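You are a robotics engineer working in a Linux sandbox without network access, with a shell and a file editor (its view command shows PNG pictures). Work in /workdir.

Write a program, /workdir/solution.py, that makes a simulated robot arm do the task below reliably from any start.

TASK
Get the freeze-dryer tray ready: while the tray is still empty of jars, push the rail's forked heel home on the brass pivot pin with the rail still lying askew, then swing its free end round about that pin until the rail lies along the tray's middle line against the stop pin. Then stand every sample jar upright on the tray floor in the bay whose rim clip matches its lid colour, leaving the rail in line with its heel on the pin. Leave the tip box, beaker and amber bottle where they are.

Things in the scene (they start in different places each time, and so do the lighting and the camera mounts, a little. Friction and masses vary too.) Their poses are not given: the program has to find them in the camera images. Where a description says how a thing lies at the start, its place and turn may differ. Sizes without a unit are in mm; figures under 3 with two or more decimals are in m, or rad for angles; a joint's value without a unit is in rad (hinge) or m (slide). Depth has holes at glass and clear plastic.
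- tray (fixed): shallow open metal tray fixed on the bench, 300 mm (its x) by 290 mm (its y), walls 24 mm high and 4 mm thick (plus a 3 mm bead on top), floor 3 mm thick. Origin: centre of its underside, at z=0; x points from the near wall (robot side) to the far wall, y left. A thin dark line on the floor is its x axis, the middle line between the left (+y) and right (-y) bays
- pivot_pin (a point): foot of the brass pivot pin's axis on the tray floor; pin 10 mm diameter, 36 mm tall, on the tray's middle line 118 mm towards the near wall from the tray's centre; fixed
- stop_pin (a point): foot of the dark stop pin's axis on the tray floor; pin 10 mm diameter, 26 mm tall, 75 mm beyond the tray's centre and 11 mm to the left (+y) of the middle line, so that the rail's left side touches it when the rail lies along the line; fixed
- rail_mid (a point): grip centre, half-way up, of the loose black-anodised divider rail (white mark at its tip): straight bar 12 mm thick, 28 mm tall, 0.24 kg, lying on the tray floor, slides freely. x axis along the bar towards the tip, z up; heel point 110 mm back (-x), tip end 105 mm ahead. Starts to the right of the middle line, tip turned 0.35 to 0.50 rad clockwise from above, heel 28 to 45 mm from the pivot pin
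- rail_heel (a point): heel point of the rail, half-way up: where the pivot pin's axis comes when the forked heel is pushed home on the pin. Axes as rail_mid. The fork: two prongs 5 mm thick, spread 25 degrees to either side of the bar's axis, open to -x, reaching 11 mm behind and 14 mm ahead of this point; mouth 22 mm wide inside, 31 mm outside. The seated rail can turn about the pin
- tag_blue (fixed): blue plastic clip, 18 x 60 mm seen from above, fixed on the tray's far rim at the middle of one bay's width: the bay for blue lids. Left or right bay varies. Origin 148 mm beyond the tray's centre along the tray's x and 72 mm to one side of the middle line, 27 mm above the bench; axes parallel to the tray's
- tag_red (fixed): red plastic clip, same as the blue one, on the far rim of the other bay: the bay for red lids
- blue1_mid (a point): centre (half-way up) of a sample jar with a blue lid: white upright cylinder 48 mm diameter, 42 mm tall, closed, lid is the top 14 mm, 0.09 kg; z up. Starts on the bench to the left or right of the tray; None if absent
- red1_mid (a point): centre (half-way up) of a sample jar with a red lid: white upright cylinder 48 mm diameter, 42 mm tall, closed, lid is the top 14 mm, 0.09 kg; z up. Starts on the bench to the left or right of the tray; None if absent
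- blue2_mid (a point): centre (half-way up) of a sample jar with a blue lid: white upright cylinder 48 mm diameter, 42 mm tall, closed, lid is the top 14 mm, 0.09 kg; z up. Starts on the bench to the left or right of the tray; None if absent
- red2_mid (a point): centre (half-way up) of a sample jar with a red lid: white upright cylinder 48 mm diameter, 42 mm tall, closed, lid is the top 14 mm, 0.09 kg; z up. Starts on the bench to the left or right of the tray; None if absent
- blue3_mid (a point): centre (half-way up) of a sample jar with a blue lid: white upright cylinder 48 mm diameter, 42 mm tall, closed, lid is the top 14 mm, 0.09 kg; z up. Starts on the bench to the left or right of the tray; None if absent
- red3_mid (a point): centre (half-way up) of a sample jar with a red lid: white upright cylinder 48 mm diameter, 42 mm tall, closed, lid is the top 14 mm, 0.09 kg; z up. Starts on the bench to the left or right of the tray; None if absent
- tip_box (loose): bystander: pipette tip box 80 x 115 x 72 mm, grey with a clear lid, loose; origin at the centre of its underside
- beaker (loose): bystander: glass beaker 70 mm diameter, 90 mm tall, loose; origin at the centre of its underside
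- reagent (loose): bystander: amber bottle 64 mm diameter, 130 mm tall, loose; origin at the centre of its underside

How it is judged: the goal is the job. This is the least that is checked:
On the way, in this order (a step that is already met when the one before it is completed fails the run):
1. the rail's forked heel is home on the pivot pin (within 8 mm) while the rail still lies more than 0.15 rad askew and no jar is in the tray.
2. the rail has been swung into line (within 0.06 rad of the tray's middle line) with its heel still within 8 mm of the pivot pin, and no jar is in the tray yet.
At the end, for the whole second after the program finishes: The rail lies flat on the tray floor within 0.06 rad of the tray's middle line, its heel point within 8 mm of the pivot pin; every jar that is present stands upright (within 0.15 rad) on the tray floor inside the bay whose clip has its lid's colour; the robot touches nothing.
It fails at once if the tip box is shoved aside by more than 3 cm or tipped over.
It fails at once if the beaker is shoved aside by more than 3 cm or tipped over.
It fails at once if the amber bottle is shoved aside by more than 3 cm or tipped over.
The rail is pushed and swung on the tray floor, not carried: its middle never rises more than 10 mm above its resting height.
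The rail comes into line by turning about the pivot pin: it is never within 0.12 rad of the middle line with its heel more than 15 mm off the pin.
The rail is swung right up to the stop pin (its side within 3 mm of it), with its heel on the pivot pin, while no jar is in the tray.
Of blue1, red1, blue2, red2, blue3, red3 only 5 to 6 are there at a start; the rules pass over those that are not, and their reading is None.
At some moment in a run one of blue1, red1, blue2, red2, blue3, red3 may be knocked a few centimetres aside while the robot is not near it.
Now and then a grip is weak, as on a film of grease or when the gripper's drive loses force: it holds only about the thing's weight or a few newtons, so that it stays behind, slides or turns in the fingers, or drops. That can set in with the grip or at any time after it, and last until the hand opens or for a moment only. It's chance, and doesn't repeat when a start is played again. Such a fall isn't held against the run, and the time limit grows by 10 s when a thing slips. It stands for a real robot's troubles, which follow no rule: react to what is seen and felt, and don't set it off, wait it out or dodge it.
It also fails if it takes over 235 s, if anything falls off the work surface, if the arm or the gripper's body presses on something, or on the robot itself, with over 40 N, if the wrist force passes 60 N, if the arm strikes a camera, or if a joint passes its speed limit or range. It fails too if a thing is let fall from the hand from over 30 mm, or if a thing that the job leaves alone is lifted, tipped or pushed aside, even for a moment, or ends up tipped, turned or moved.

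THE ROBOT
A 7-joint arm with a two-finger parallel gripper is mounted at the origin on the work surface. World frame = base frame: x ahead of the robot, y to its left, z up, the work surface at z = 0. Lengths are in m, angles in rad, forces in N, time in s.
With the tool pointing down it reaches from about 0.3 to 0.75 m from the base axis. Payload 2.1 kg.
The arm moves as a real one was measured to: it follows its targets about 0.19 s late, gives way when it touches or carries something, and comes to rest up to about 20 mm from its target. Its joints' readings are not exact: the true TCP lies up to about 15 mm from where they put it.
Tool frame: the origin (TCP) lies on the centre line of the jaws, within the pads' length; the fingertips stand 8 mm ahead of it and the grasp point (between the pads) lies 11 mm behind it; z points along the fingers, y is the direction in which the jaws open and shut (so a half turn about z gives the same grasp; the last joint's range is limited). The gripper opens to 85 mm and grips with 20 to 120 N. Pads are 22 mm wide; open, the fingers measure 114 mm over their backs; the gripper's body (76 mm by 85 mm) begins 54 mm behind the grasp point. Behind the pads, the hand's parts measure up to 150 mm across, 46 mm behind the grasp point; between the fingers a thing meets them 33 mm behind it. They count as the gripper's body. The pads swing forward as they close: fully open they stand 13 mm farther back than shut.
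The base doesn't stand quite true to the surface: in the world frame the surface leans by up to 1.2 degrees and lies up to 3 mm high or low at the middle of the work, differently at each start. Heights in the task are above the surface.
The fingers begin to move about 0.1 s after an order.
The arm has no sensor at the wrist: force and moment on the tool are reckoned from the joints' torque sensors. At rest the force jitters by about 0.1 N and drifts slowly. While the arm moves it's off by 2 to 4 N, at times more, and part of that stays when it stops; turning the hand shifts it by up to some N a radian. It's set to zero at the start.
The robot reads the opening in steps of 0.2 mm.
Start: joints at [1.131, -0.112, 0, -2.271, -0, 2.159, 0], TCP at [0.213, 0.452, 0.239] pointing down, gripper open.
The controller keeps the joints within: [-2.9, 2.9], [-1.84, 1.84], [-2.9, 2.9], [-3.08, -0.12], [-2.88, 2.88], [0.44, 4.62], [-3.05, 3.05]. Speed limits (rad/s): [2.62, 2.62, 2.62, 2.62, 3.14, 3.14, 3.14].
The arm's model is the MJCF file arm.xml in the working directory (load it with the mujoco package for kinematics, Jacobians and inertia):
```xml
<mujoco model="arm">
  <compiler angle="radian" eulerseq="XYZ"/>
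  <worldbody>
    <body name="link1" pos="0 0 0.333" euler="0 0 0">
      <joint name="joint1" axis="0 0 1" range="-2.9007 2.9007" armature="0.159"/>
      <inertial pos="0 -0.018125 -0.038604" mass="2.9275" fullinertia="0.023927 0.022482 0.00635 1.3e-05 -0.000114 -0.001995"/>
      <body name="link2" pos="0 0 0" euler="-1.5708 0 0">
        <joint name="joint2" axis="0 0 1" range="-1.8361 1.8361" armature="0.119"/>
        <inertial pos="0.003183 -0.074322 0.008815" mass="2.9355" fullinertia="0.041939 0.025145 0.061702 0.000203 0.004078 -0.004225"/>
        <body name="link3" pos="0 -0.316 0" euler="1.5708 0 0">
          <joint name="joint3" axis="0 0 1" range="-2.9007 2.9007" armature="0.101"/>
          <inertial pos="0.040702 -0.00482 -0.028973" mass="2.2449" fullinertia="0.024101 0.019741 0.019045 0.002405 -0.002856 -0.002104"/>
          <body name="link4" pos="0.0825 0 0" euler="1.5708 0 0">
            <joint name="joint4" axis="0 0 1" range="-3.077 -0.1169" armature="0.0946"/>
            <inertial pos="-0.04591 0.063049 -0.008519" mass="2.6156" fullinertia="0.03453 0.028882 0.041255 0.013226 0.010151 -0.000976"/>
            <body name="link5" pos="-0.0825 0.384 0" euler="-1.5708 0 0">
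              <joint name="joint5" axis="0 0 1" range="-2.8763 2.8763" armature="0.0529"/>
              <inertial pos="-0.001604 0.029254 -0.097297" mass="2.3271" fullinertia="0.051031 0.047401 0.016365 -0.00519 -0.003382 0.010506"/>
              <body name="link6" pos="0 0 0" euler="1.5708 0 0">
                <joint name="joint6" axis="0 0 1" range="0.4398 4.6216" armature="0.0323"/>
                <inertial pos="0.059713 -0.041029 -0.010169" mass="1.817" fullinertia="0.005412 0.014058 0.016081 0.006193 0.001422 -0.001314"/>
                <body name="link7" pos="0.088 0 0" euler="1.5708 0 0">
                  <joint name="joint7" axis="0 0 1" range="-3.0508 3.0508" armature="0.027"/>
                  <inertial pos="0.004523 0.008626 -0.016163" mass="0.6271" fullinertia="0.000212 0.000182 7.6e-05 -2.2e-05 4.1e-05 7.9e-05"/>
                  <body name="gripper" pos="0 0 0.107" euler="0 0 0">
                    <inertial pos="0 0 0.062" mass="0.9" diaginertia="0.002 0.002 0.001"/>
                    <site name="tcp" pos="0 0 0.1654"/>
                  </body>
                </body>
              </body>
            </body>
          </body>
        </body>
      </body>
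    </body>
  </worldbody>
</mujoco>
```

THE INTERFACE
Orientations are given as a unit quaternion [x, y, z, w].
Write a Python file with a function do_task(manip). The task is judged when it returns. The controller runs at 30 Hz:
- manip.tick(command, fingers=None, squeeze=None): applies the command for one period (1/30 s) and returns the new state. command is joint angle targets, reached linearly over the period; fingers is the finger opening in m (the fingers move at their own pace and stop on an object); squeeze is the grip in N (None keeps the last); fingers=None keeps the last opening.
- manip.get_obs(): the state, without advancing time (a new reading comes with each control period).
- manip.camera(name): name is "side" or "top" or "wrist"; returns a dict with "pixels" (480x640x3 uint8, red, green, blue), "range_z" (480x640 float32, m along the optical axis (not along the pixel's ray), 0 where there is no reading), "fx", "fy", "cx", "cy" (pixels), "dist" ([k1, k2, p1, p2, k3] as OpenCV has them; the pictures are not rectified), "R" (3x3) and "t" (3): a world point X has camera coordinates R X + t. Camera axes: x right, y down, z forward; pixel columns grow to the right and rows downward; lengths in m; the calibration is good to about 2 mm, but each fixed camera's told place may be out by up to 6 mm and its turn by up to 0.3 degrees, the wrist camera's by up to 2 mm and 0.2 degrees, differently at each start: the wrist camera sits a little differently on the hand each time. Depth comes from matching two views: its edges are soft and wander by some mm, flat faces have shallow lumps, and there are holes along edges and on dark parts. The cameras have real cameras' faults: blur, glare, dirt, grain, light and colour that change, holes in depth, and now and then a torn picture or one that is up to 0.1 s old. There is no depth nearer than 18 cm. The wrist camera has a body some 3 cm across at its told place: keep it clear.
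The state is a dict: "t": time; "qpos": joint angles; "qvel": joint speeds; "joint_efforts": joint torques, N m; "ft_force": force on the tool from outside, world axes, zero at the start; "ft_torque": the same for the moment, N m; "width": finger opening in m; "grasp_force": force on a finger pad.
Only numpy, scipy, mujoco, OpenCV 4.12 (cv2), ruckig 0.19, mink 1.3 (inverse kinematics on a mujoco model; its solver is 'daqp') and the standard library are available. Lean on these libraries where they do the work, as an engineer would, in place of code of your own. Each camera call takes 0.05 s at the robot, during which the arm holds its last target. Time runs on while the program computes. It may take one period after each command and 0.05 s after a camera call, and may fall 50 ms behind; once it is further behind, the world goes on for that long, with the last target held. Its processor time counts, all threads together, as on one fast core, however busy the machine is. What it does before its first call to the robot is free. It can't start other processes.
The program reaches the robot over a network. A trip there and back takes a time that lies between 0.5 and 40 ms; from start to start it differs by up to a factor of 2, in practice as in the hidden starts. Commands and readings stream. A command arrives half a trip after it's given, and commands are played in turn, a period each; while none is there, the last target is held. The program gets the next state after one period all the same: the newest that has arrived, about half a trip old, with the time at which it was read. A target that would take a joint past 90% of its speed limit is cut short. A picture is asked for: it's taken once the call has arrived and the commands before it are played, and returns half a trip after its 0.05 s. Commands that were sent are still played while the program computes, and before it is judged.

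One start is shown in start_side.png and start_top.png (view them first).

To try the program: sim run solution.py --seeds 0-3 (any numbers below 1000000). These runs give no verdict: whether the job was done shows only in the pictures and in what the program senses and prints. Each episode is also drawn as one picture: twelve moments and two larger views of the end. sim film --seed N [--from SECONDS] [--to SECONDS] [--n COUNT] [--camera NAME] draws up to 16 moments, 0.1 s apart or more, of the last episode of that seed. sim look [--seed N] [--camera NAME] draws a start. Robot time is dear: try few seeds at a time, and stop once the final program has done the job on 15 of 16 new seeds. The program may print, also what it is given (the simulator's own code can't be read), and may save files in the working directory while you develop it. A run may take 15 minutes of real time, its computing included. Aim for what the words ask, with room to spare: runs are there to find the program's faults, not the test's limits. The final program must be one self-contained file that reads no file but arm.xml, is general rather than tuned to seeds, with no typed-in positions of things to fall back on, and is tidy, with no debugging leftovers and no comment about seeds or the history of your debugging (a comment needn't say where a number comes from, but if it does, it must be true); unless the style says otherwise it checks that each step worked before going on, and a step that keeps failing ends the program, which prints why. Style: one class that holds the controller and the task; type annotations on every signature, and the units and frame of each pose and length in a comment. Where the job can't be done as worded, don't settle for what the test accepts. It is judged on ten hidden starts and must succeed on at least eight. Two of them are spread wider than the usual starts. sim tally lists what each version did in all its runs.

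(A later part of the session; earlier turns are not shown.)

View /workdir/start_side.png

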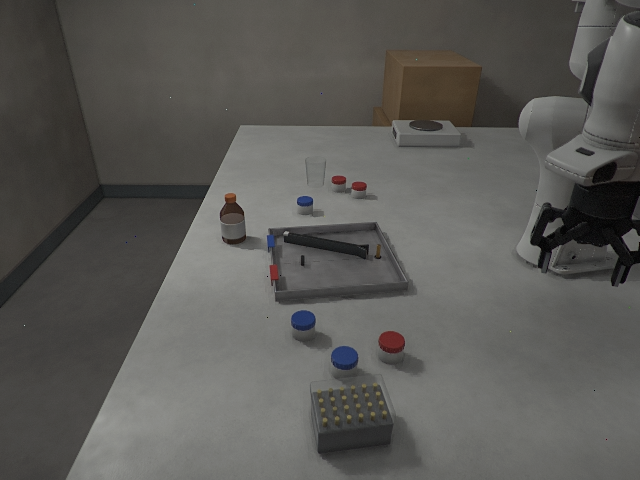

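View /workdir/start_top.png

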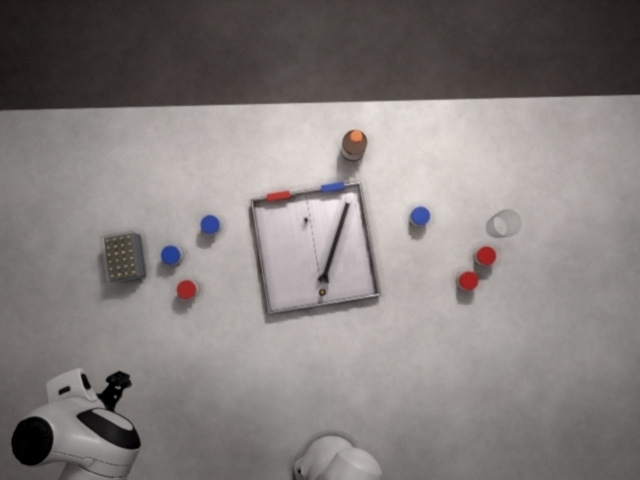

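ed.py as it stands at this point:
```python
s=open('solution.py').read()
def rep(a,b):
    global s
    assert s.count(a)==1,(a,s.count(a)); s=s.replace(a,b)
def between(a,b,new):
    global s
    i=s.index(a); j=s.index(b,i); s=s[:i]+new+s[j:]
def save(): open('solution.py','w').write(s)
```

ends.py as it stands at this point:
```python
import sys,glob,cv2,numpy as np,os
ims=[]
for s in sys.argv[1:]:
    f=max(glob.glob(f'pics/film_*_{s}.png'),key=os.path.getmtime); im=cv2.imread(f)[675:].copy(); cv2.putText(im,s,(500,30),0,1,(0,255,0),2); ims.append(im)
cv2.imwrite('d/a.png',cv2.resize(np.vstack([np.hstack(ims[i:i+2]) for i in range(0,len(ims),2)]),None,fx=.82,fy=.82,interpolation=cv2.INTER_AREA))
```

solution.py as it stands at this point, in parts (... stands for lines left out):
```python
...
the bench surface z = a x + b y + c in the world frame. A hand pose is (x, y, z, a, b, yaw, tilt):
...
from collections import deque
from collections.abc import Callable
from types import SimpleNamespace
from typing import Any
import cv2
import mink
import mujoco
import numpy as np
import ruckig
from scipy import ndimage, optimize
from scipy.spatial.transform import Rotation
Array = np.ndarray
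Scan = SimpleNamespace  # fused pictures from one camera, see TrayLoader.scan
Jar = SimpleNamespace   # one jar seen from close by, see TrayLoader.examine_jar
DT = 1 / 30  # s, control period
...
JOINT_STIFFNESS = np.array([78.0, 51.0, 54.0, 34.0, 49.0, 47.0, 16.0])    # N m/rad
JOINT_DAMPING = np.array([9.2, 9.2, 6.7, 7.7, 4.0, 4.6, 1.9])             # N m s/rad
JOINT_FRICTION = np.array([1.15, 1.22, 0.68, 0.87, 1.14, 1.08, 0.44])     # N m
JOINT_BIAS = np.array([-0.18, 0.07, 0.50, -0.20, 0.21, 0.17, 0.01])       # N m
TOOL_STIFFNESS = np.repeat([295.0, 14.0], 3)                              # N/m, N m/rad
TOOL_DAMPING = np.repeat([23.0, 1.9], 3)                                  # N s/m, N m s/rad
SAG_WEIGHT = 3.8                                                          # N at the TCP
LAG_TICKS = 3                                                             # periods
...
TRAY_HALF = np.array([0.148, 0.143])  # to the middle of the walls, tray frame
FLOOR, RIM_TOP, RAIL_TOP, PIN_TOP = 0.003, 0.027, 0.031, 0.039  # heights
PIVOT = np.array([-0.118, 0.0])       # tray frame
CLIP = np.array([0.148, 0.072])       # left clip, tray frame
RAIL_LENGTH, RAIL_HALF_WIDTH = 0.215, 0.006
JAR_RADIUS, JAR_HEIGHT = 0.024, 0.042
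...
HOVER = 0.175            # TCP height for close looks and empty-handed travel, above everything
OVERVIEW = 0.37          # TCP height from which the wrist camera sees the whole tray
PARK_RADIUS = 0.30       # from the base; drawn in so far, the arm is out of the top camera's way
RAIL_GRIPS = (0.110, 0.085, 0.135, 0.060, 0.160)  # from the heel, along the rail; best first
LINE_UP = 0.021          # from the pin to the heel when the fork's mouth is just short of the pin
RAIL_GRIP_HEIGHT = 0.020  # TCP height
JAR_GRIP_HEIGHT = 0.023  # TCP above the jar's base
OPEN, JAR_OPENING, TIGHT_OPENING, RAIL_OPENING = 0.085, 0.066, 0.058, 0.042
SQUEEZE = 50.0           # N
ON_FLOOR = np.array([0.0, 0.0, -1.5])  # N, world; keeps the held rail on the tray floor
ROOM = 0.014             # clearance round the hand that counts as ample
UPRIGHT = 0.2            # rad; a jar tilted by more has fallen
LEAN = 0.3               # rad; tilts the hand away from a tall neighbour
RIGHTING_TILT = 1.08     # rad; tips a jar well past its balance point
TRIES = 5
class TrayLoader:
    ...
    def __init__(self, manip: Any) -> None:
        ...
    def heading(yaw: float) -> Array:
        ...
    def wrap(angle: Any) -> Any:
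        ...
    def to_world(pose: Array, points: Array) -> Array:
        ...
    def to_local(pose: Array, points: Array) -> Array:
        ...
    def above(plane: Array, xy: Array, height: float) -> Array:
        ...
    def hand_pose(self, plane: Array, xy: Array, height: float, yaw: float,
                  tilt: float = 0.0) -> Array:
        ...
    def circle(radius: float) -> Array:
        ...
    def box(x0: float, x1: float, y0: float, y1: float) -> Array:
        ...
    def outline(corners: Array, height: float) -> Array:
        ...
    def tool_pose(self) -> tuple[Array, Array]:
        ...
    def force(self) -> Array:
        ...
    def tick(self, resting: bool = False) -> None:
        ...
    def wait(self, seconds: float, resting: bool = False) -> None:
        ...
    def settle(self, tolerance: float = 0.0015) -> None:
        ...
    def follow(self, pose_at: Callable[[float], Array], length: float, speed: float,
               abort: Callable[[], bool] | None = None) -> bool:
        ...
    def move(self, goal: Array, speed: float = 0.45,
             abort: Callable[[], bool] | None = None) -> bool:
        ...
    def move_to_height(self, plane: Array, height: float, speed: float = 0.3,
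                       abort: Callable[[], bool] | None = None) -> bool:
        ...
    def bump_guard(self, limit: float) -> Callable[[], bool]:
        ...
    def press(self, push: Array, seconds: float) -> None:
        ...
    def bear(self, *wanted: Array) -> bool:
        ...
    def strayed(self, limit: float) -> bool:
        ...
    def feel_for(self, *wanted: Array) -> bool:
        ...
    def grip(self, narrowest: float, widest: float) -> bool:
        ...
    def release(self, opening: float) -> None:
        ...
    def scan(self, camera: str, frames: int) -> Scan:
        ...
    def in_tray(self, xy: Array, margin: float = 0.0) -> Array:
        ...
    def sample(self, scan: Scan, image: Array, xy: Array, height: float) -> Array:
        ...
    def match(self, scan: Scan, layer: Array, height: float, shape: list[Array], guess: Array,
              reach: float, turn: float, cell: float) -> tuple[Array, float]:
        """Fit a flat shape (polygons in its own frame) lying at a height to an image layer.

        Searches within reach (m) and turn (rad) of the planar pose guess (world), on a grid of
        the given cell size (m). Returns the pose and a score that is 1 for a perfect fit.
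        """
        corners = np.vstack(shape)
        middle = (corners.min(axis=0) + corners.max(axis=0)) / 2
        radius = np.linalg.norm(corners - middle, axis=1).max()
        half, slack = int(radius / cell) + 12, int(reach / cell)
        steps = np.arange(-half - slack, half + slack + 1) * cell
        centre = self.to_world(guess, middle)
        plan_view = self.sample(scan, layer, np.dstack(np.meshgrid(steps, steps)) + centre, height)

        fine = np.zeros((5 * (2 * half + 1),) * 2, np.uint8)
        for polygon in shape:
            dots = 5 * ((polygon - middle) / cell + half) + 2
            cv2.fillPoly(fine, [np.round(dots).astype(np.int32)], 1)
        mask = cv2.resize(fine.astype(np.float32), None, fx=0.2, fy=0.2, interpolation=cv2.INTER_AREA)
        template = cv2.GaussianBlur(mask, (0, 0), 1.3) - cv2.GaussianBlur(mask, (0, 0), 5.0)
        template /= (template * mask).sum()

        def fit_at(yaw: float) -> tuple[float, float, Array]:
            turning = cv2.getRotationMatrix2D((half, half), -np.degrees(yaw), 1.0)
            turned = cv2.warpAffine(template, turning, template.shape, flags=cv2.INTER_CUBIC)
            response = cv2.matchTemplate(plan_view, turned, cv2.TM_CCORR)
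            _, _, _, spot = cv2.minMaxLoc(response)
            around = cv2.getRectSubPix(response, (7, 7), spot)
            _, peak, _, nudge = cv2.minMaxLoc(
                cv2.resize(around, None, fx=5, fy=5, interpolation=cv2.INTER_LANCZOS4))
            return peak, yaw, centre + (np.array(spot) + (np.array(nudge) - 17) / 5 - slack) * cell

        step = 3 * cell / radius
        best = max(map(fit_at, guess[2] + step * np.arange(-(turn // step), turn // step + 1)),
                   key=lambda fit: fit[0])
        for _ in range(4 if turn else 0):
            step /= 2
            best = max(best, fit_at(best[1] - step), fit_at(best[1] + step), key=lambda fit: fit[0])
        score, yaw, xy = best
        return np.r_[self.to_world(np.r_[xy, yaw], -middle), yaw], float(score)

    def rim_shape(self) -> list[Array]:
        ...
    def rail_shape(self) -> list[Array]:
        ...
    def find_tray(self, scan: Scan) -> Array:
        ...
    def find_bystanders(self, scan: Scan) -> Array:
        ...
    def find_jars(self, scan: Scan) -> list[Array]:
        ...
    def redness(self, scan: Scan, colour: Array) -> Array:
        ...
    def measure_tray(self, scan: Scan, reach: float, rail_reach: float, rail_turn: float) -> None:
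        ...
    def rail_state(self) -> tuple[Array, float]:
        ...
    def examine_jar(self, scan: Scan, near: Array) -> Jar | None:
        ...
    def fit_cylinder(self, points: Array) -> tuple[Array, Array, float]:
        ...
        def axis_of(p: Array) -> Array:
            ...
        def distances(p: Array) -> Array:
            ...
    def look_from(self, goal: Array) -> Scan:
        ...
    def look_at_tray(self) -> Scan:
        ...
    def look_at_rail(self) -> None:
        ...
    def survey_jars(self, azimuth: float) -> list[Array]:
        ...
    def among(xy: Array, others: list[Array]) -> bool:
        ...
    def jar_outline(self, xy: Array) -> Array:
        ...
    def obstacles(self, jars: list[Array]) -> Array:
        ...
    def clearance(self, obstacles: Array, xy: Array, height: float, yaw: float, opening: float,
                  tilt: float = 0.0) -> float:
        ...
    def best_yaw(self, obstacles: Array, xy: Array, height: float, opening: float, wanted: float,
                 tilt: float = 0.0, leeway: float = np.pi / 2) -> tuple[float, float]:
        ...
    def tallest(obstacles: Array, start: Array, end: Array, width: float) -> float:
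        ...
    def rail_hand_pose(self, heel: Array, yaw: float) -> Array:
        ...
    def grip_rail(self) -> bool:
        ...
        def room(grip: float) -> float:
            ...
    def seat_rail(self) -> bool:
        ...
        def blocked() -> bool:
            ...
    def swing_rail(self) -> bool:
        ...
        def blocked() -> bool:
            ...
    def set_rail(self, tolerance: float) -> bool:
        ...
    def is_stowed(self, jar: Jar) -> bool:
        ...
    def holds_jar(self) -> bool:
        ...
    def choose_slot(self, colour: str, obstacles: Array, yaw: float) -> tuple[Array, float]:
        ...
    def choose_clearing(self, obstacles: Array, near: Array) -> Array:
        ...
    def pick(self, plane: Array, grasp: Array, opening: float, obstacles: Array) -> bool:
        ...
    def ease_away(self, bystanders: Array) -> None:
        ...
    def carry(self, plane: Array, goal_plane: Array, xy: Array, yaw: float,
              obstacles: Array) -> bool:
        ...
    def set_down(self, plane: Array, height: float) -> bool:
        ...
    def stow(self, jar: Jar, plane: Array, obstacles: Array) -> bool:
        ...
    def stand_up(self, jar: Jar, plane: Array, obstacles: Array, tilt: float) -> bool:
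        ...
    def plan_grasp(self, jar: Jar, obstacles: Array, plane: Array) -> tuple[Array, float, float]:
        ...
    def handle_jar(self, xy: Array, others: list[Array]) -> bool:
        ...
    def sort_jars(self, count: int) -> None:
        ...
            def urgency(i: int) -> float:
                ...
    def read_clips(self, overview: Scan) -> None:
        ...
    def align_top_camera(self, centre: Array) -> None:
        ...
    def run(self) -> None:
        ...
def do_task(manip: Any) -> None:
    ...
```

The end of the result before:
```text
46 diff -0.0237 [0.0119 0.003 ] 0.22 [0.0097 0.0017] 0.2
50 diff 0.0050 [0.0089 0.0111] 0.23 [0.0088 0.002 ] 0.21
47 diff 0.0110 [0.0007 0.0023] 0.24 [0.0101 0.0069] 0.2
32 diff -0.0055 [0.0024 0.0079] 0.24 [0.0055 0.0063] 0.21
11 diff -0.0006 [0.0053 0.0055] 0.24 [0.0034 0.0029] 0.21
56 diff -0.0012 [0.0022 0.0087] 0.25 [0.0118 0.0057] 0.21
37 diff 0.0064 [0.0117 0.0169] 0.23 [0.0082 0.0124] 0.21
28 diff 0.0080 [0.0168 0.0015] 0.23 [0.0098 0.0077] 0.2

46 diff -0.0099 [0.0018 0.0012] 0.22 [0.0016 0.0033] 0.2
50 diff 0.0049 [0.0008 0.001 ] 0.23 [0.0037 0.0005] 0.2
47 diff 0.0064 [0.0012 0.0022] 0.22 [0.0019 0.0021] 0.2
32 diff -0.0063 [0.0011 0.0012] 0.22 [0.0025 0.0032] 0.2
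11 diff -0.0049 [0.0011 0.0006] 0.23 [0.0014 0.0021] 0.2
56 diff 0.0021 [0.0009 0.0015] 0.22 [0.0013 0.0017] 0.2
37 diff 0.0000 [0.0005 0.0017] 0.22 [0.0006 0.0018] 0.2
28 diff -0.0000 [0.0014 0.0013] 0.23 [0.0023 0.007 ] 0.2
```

```bash
cd /workdir; python - <<'E'
from ed import *
rep("mask = cv2.resize(fine.astype(np.float32), None, fx=0.2, fy=0.2, interpolation=cv2.INTER_AREA)","mask = cv2.resize(np.float32(fine), None, fx=0.2, fy=0.2, interpolation=cv2.INTER_AREA)")
rep("        fine = np.zeros((5 * (2 * half + 1),) * 2, np.uint8)","        fine = np.zeros((5 * (2 * half + 1),) * 2, np.uint8)  # five dots to a cell")
rep("            around = cv2.getRectSubPix(response, (7, 7), spot)","            around = cv2.getRectSubPix(response, (7, 7), spot)  # find the peak between the cells")
save()
E
awk 'length>100{print FILENAME": "FNR": "length}' solution.py; sim run solution.py --seeds 200-207 | grep -v drawn; python ends.py 200 201 202 203 204 205 206 207
```

View /workdir/d/a.png

```text
seed 200: ran (115.81 s, 2.5 s of it while the program computed)
  peaks (forces smoothed over 0.04 s; joint_speed as a share of its limit): {'wrist_N': 11.88, 'joint_speed': 0.57}
  printed:
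    done: 6 jars in their bays, rail 0.001 rad off line, heel 0.9 mm off the pin
seed 201: ran (112.24 s, 2.52 s of it while the program computed)
  peaks (forces smoothed over 0.04 s; joint_speed as a share of its limit): {'wrist_N': 11.23, 'joint_speed': 0.56}
  printed:
    done: 6 jars in their bays, rail 0.001 rad off line, heel 1.2 mm off the pin
seed 202: ran (109.72 s, 2.52 s of it while the program computed)
  peaks (forces smoothed over 0.04 s; joint_speed as a share of its limit): {'wrist_N': 10.66, 'joint_speed': 0.56}
  printed:
    done: 6 jars in their bays, rail 0.003 rad off line, heel 0.5 mm off the pin
seed 203: ran (97.36 s, 2.33 s of it while the program computed)
  peaks (forces smoothed over 0.04 s; joint_speed as a share of its limit): {'wrist_N': 11.2, 'joint_speed': 0.56}
  printed:
    done: 5 jars in their bays, rail 0.001 rad off line, heel 1.3 mm off the pin
seed 204: ran (112.66 s, 2.51 s of it while the program computed)
  peaks (forces smoothed over 0.04 s; joint_speed as a share of its limit): {'wrist_N': 10.47, 'joint_speed': 0.56}
  printed:
    done: 6 jars in their bays, rail 0.000 rad off line, heel 1.1 mm off the pin
seed 205: ran (108.06 s, 2.44 s of it while the program computed)
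  peaks (forces smoothed over 0.04 s; joint_speed as a share of its limit): {'wrist_N': 11.21, 'joint_speed': 0.56}
  printed:
    done: 6 jars in their bays, rail 0.000 rad off line, heel 1.3 mm off the pin
seed 206: ran (117.5 s, 2.48 s of it while the program computed)
  peaks (forces smoothed over 0.04 s; joint_speed as a share of its limit): {'wrist_N': 13.23, 'joint_speed': 0.64}
  printed:
    done: 6 jars in their bays, rail 0.001 rad off line, heel 1.4 mm off the pin
seed 207: ran (116.12 s, 2.54 s of it while the program computed)
  peaks (forces smoothed over 0.04 s; joint_speed as a share of its limit): {'wrist_N': 12.46, 'joint_speed': 0.6}
  printed:
    done: 6 jars in their bays, rail 0.001 rad off line, heel 0.8 mm off the pin
8 run
```

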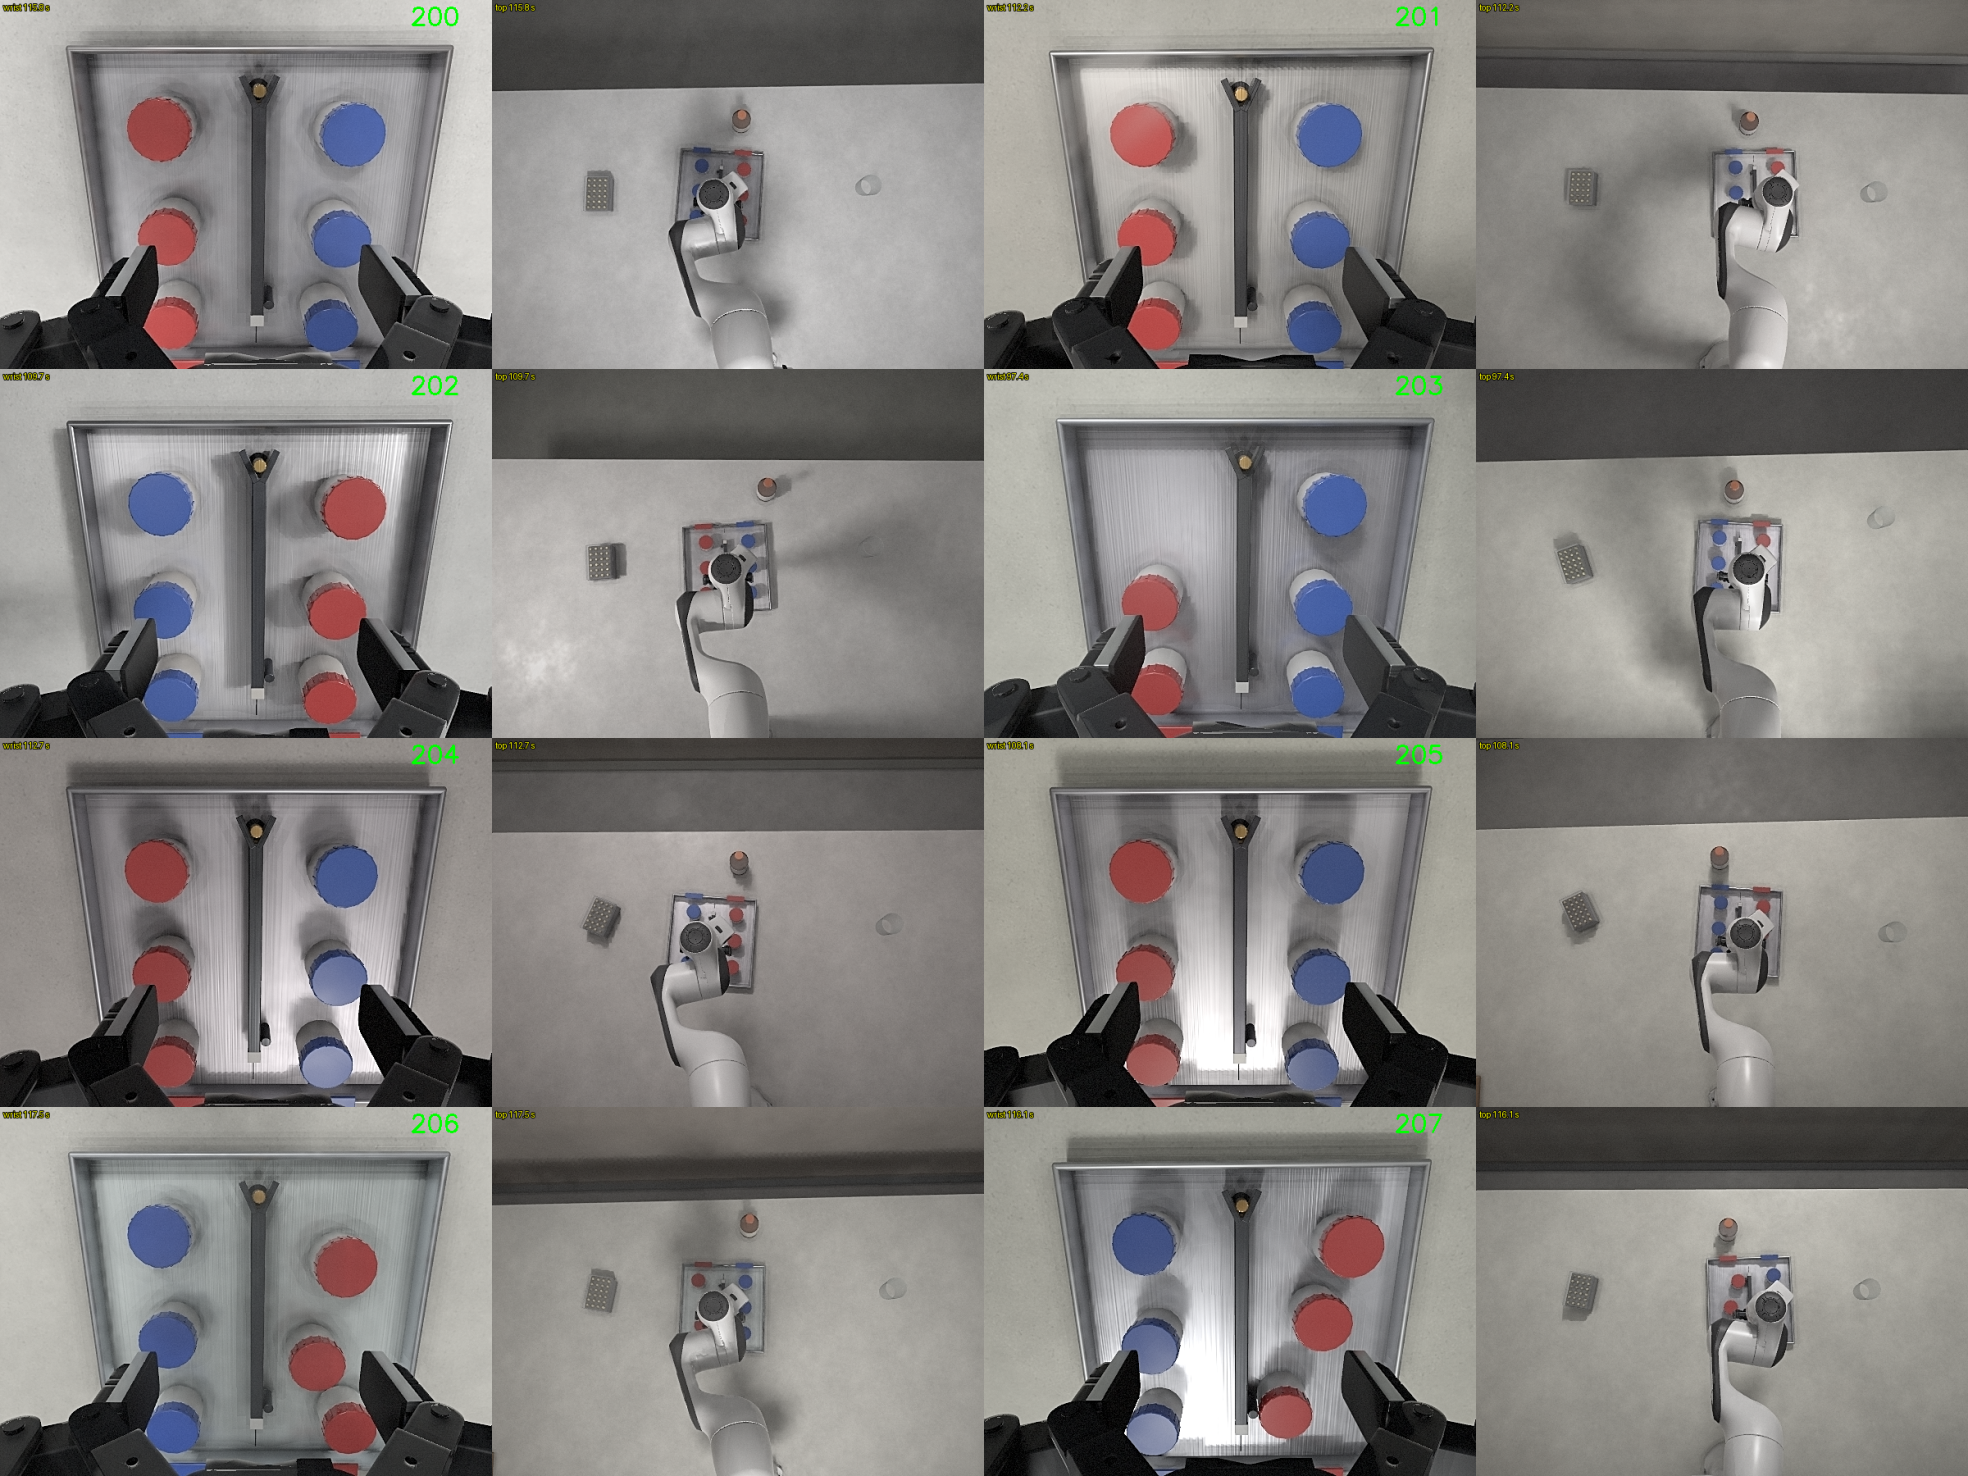

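```bash
cd /workdir; sim run solution.py --seeds 208-215 | grep -v drawn; python ends.py 208 209 210 211 212 213 214 215
```

View /workdir/d/a.png

```text
seed 208: ran (96.69 s, 2.39 s of it while the program computed)
  peaks (forces smoothed over 0.04 s; joint_speed as a share of its limit): {'wrist_N': 10.82, 'joint_speed': 0.56}
  printed:
    done: 5 jars in their bays, rail 0.003 rad off line, heel 0.9 mm off the pin
seed 209: ran (111.46 s, 2.53 s of it while the program computed)
  peaks (forces smoothed over 0.04 s; joint_speed as a share of its limit): {'wrist_N': 8.53, 'joint_speed': 0.56}
  printed:
    done: 6 jars in their bays, rail 0.007 rad off line, heel 1.6 mm off the pin
seed 210: ran (96.12 s, 2.38 s of it while the program computed)
  peaks (forces smoothed over 0.04 s; joint_speed as a share of its limit): {'wrist_N': 12.64, 'joint_speed': 0.56}
  printed:
    done: 5 jars in their bays, rail 0.001 rad off line, heel 0.9 mm off the pin
seed 211: ran (117.1 s, 2.63 s of it while the program computed)
  peaks (forces smoothed over 0.04 s; joint_speed as a share of its limit): {'wrist_N': 10.81, 'joint_speed': 0.56}
  printed:
    a jar slipped from the fingers
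    a jar slipped from the fingers
    done: 5 jars in their bays, rail 0.001 rad off line, heel 1.2 mm off the pin
seed 212: ran (97.84 s, 2.36 s of it while the program computed)
  peaks (forces smoothed over 0.04 s; joint_speed as a share of its limit): {'wrist_N': 13.42, 'joint_speed': 0.56}
  printed:
    done: 5 jars in their bays, rail 0.003 rad off line, heel 0.8 mm off the pin
seed 213: ran (94.63 s, 2.25 s of it while the program computed)
  peaks (forces smoothed over 0.04 s; joint_speed as a share of its limit): {'wrist_N': 10.49, 'joint_speed': 0.56}
  printed:
    done: 5 jars in their bays, rail 0.001 rad off line, heel 1.3 mm off the pin
seed 214: ran (94.22 s, 2.35 s of it while the program computed)
  peaks (forces smoothed over 0.04 s; joint_speed as a share of its limit): {'wrist_N': 11.57, 'joint_speed': 0.56}
  printed:
    done: 5 jars in their bays, rail 0.007 rad off line, heel 1.4 mm off the pin
seed 215: ran (109.43 s, 2.56 s of it while the program computed)
  peaks (forces smoothed over 0.04 s; joint_speed as a share of its limit): {'wrist_N': 9.94, 'joint_speed': 0.56}
  printed:
    done: 6 jars in their bays, rail 0.002 rad off line, heel 1.1 mm off the pin
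8 run
```

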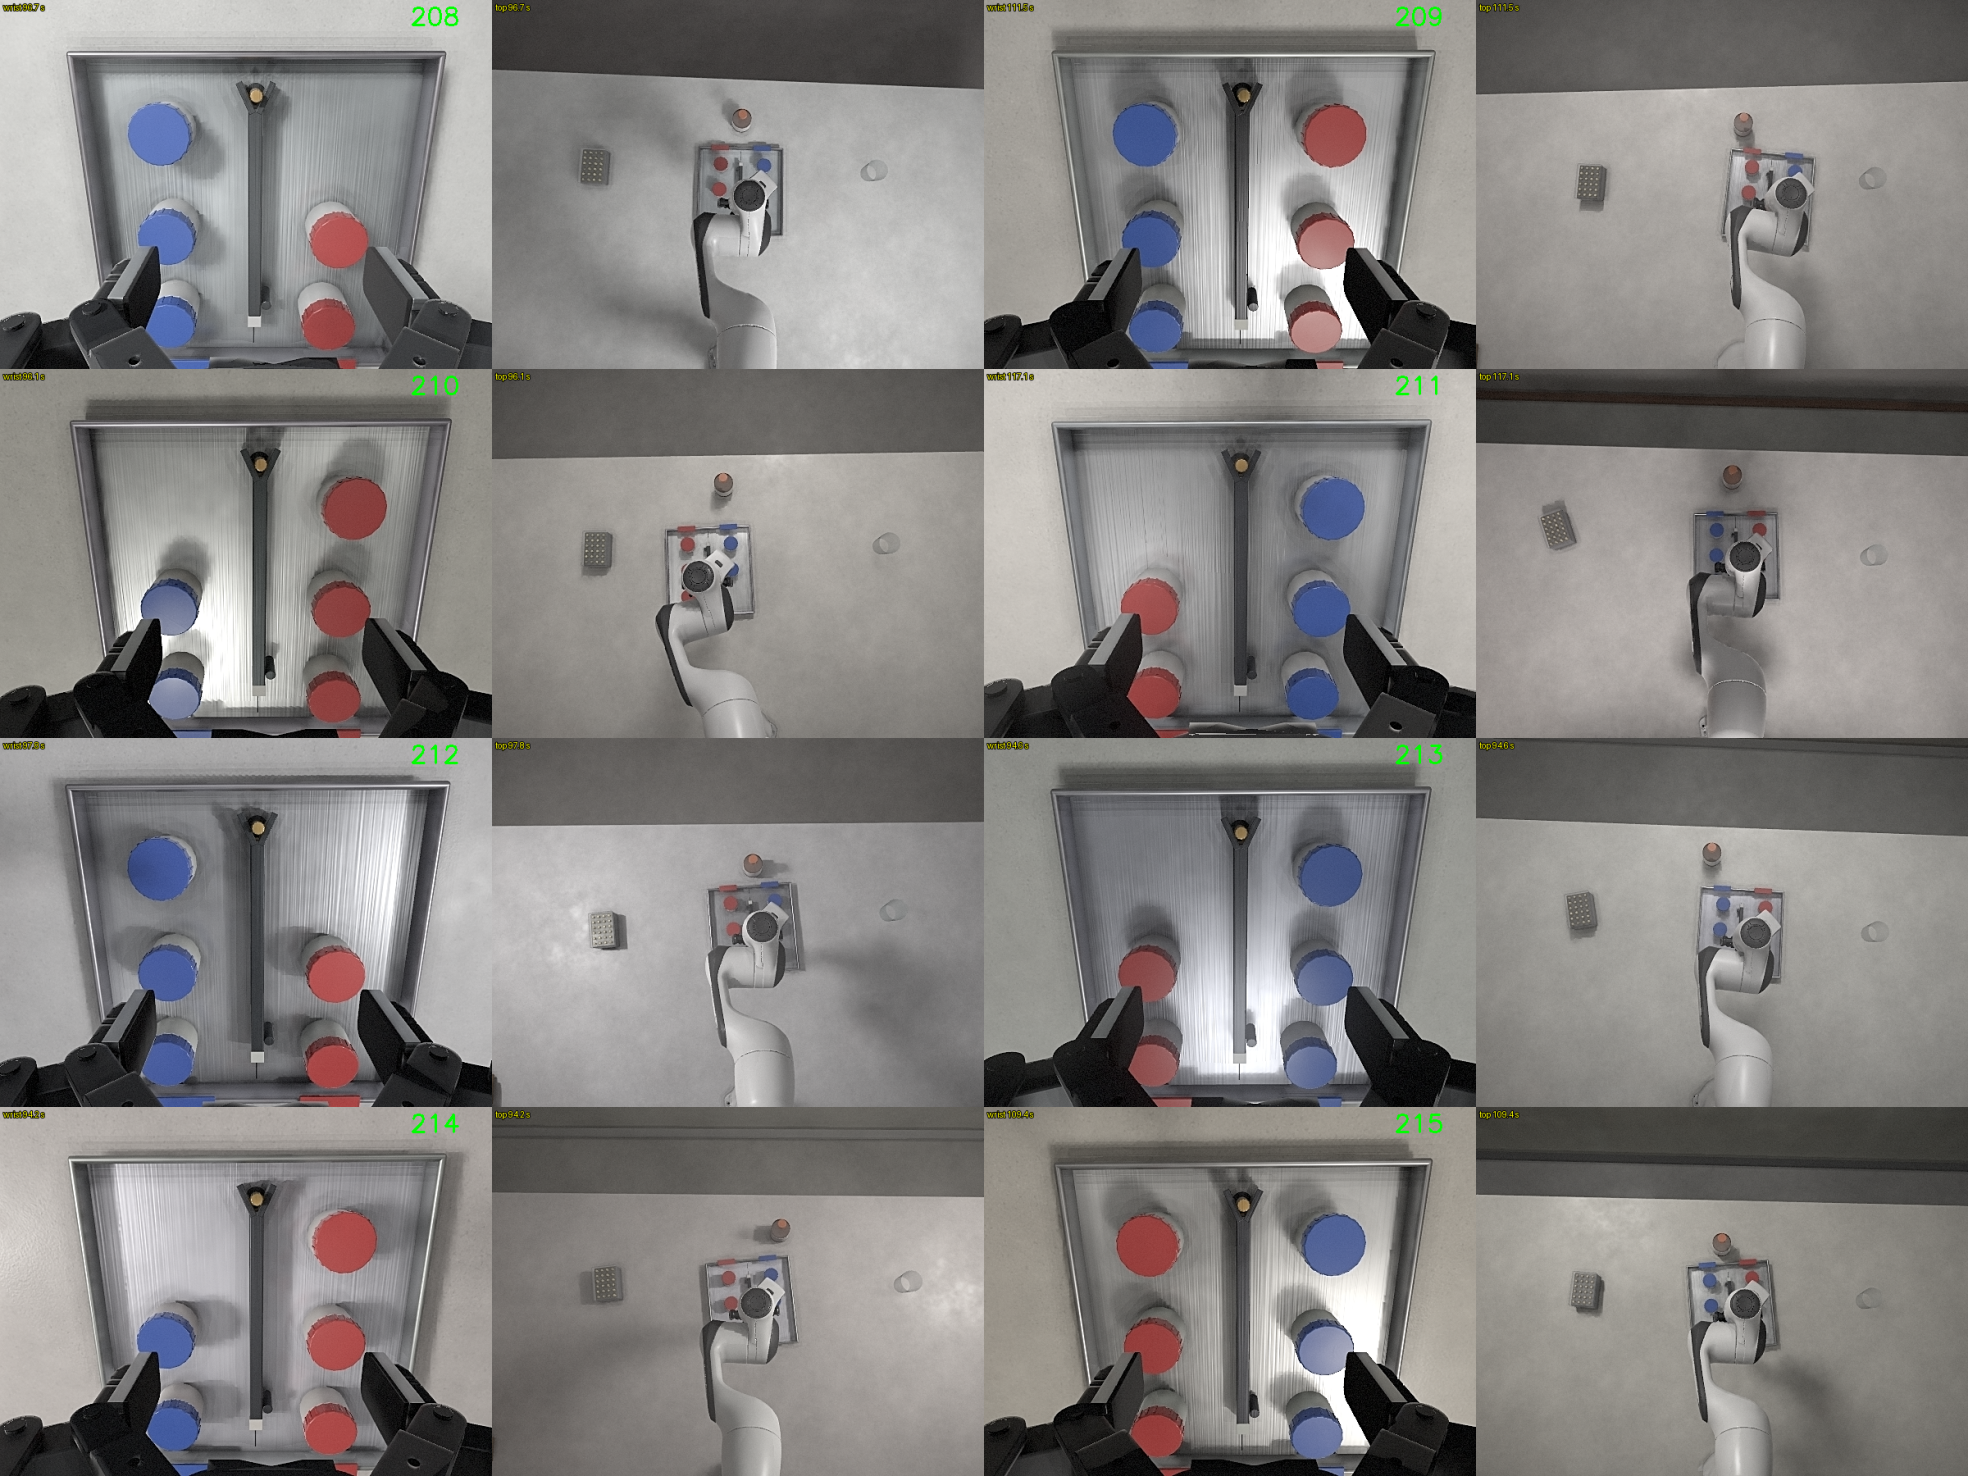

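```bash
cd /workdir; f=$(sim film --seed 211 --from 7 --to 15 --n 12 --camera side | awk '{print $2}'); cp $f d/b.png
for s in $(seq 200 215); do f=$(sim film --seed $s --from 0 --to 200 --n 2 --camera top | awk '/picture/{print $2}'); cp $f d/e$s.png; done
python - <<'E'
import cv2,numpy as np
ims=[]
for s in range(200,216):
    im=cv2.imread(f'd/e{s}.png'); 
    if s==200: print(im.shape)
    ims.append(im)
cv2.imwrite('d/c.png',ims[0])
E
sim tally solution.py; grep -n -i -E "dbg|seed|debug" solution.py
```

View /workdir/d/b.png

View /workdir/d/c.png

```text
(450, 1200, 3)
versions 1-1: 1 runs
version 2, ident.py: 2 runs, on seeds 1-2; peak wrist force 1 N, highest fall 0 mm, largest shift of a thing to be left alone 0 mm
version 3, cap2.py: 8 runs, on seeds 11,28,32,37,46-47,50,56; peak wrist force 0 N, highest fall 0 mm, largest shift of a thing to be left alone 0 mm
version 4, cap2.py: 8 runs, on seeds 11,28,32,37,46-47,50,56; peak wrist force 2 N, highest fall 0 mm, largest shift of a thing to be left alone 0 mm
version 5, dev.py: 1 runs, on seeds 1; peak wrist force 6 N, highest fall 0 mm, largest shift of a thing to be left alone 0 mm
version 6, dev.py: 1 runs, on seeds 1; peak wrist force 11 N, highest fall 0 mm, largest shift of a thing to be left alone 0 mm
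version 7, dev.py: 2 runs, on seeds 28,51; peak wrist force 12 N, highest fall 0 mm, largest shift of a thing to be left alone 1 mm
version 8, dev.py: 1 runs, on seeds 3; peak wrist force 14 N, highest fall 17 mm, largest shift of a thing to be left alone 2 mm
version 9, dev.py: 1 runs, on seeds 3; peak wrist force 11 N, highest fall 16 mm, largest shift of a thing to be left alone 0 mm
version 10, dev.py: 1 runs, on seeds 51; peak wrist force 12 N, highest fall 0 mm, largest shift of a thing to be left alone 1 mm
version 11, dev.py: 1 runs, on seeds 3; peak wrist force 12 N, highest fall 10 mm, largest shift of a thing to be left alone 0 mm
version 12, solution.py: 4 runs, on seeds 100-103; peak wrist force 12 N, highest fall 0 mm, largest shift of a thing to be left alone 0 mm
version 13, solution.py as it stands: 16 runs, on seeds 200-215; peak wrist force 13 N, highest fall 22 mm, largest shift of a thing to be left alone 0 mm
```

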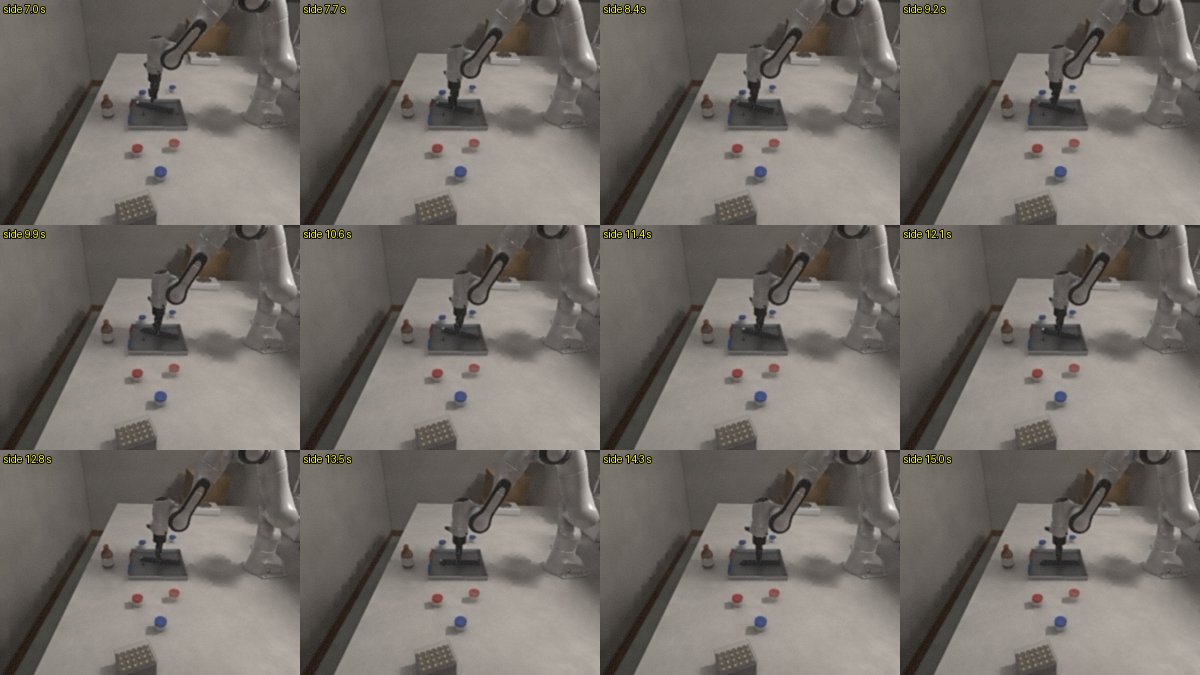

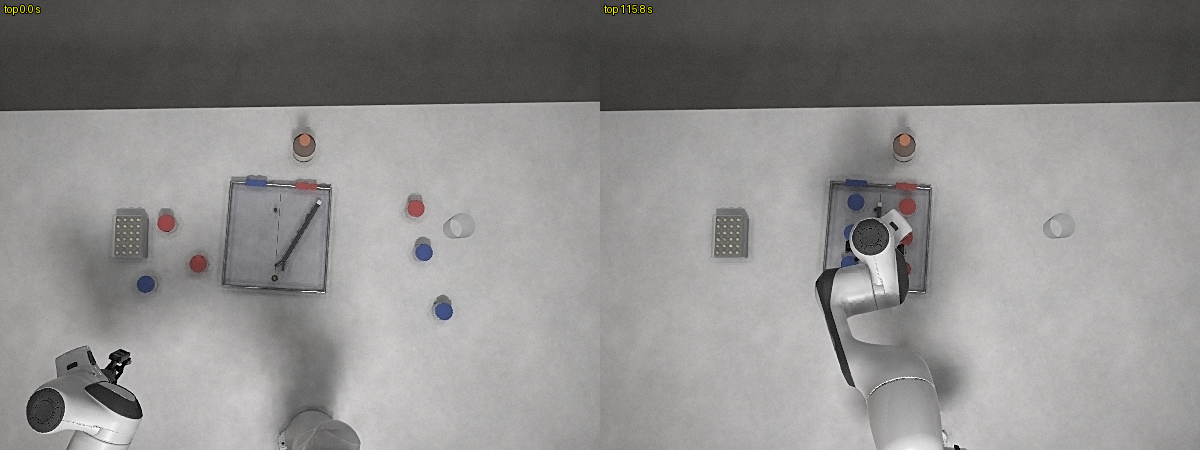

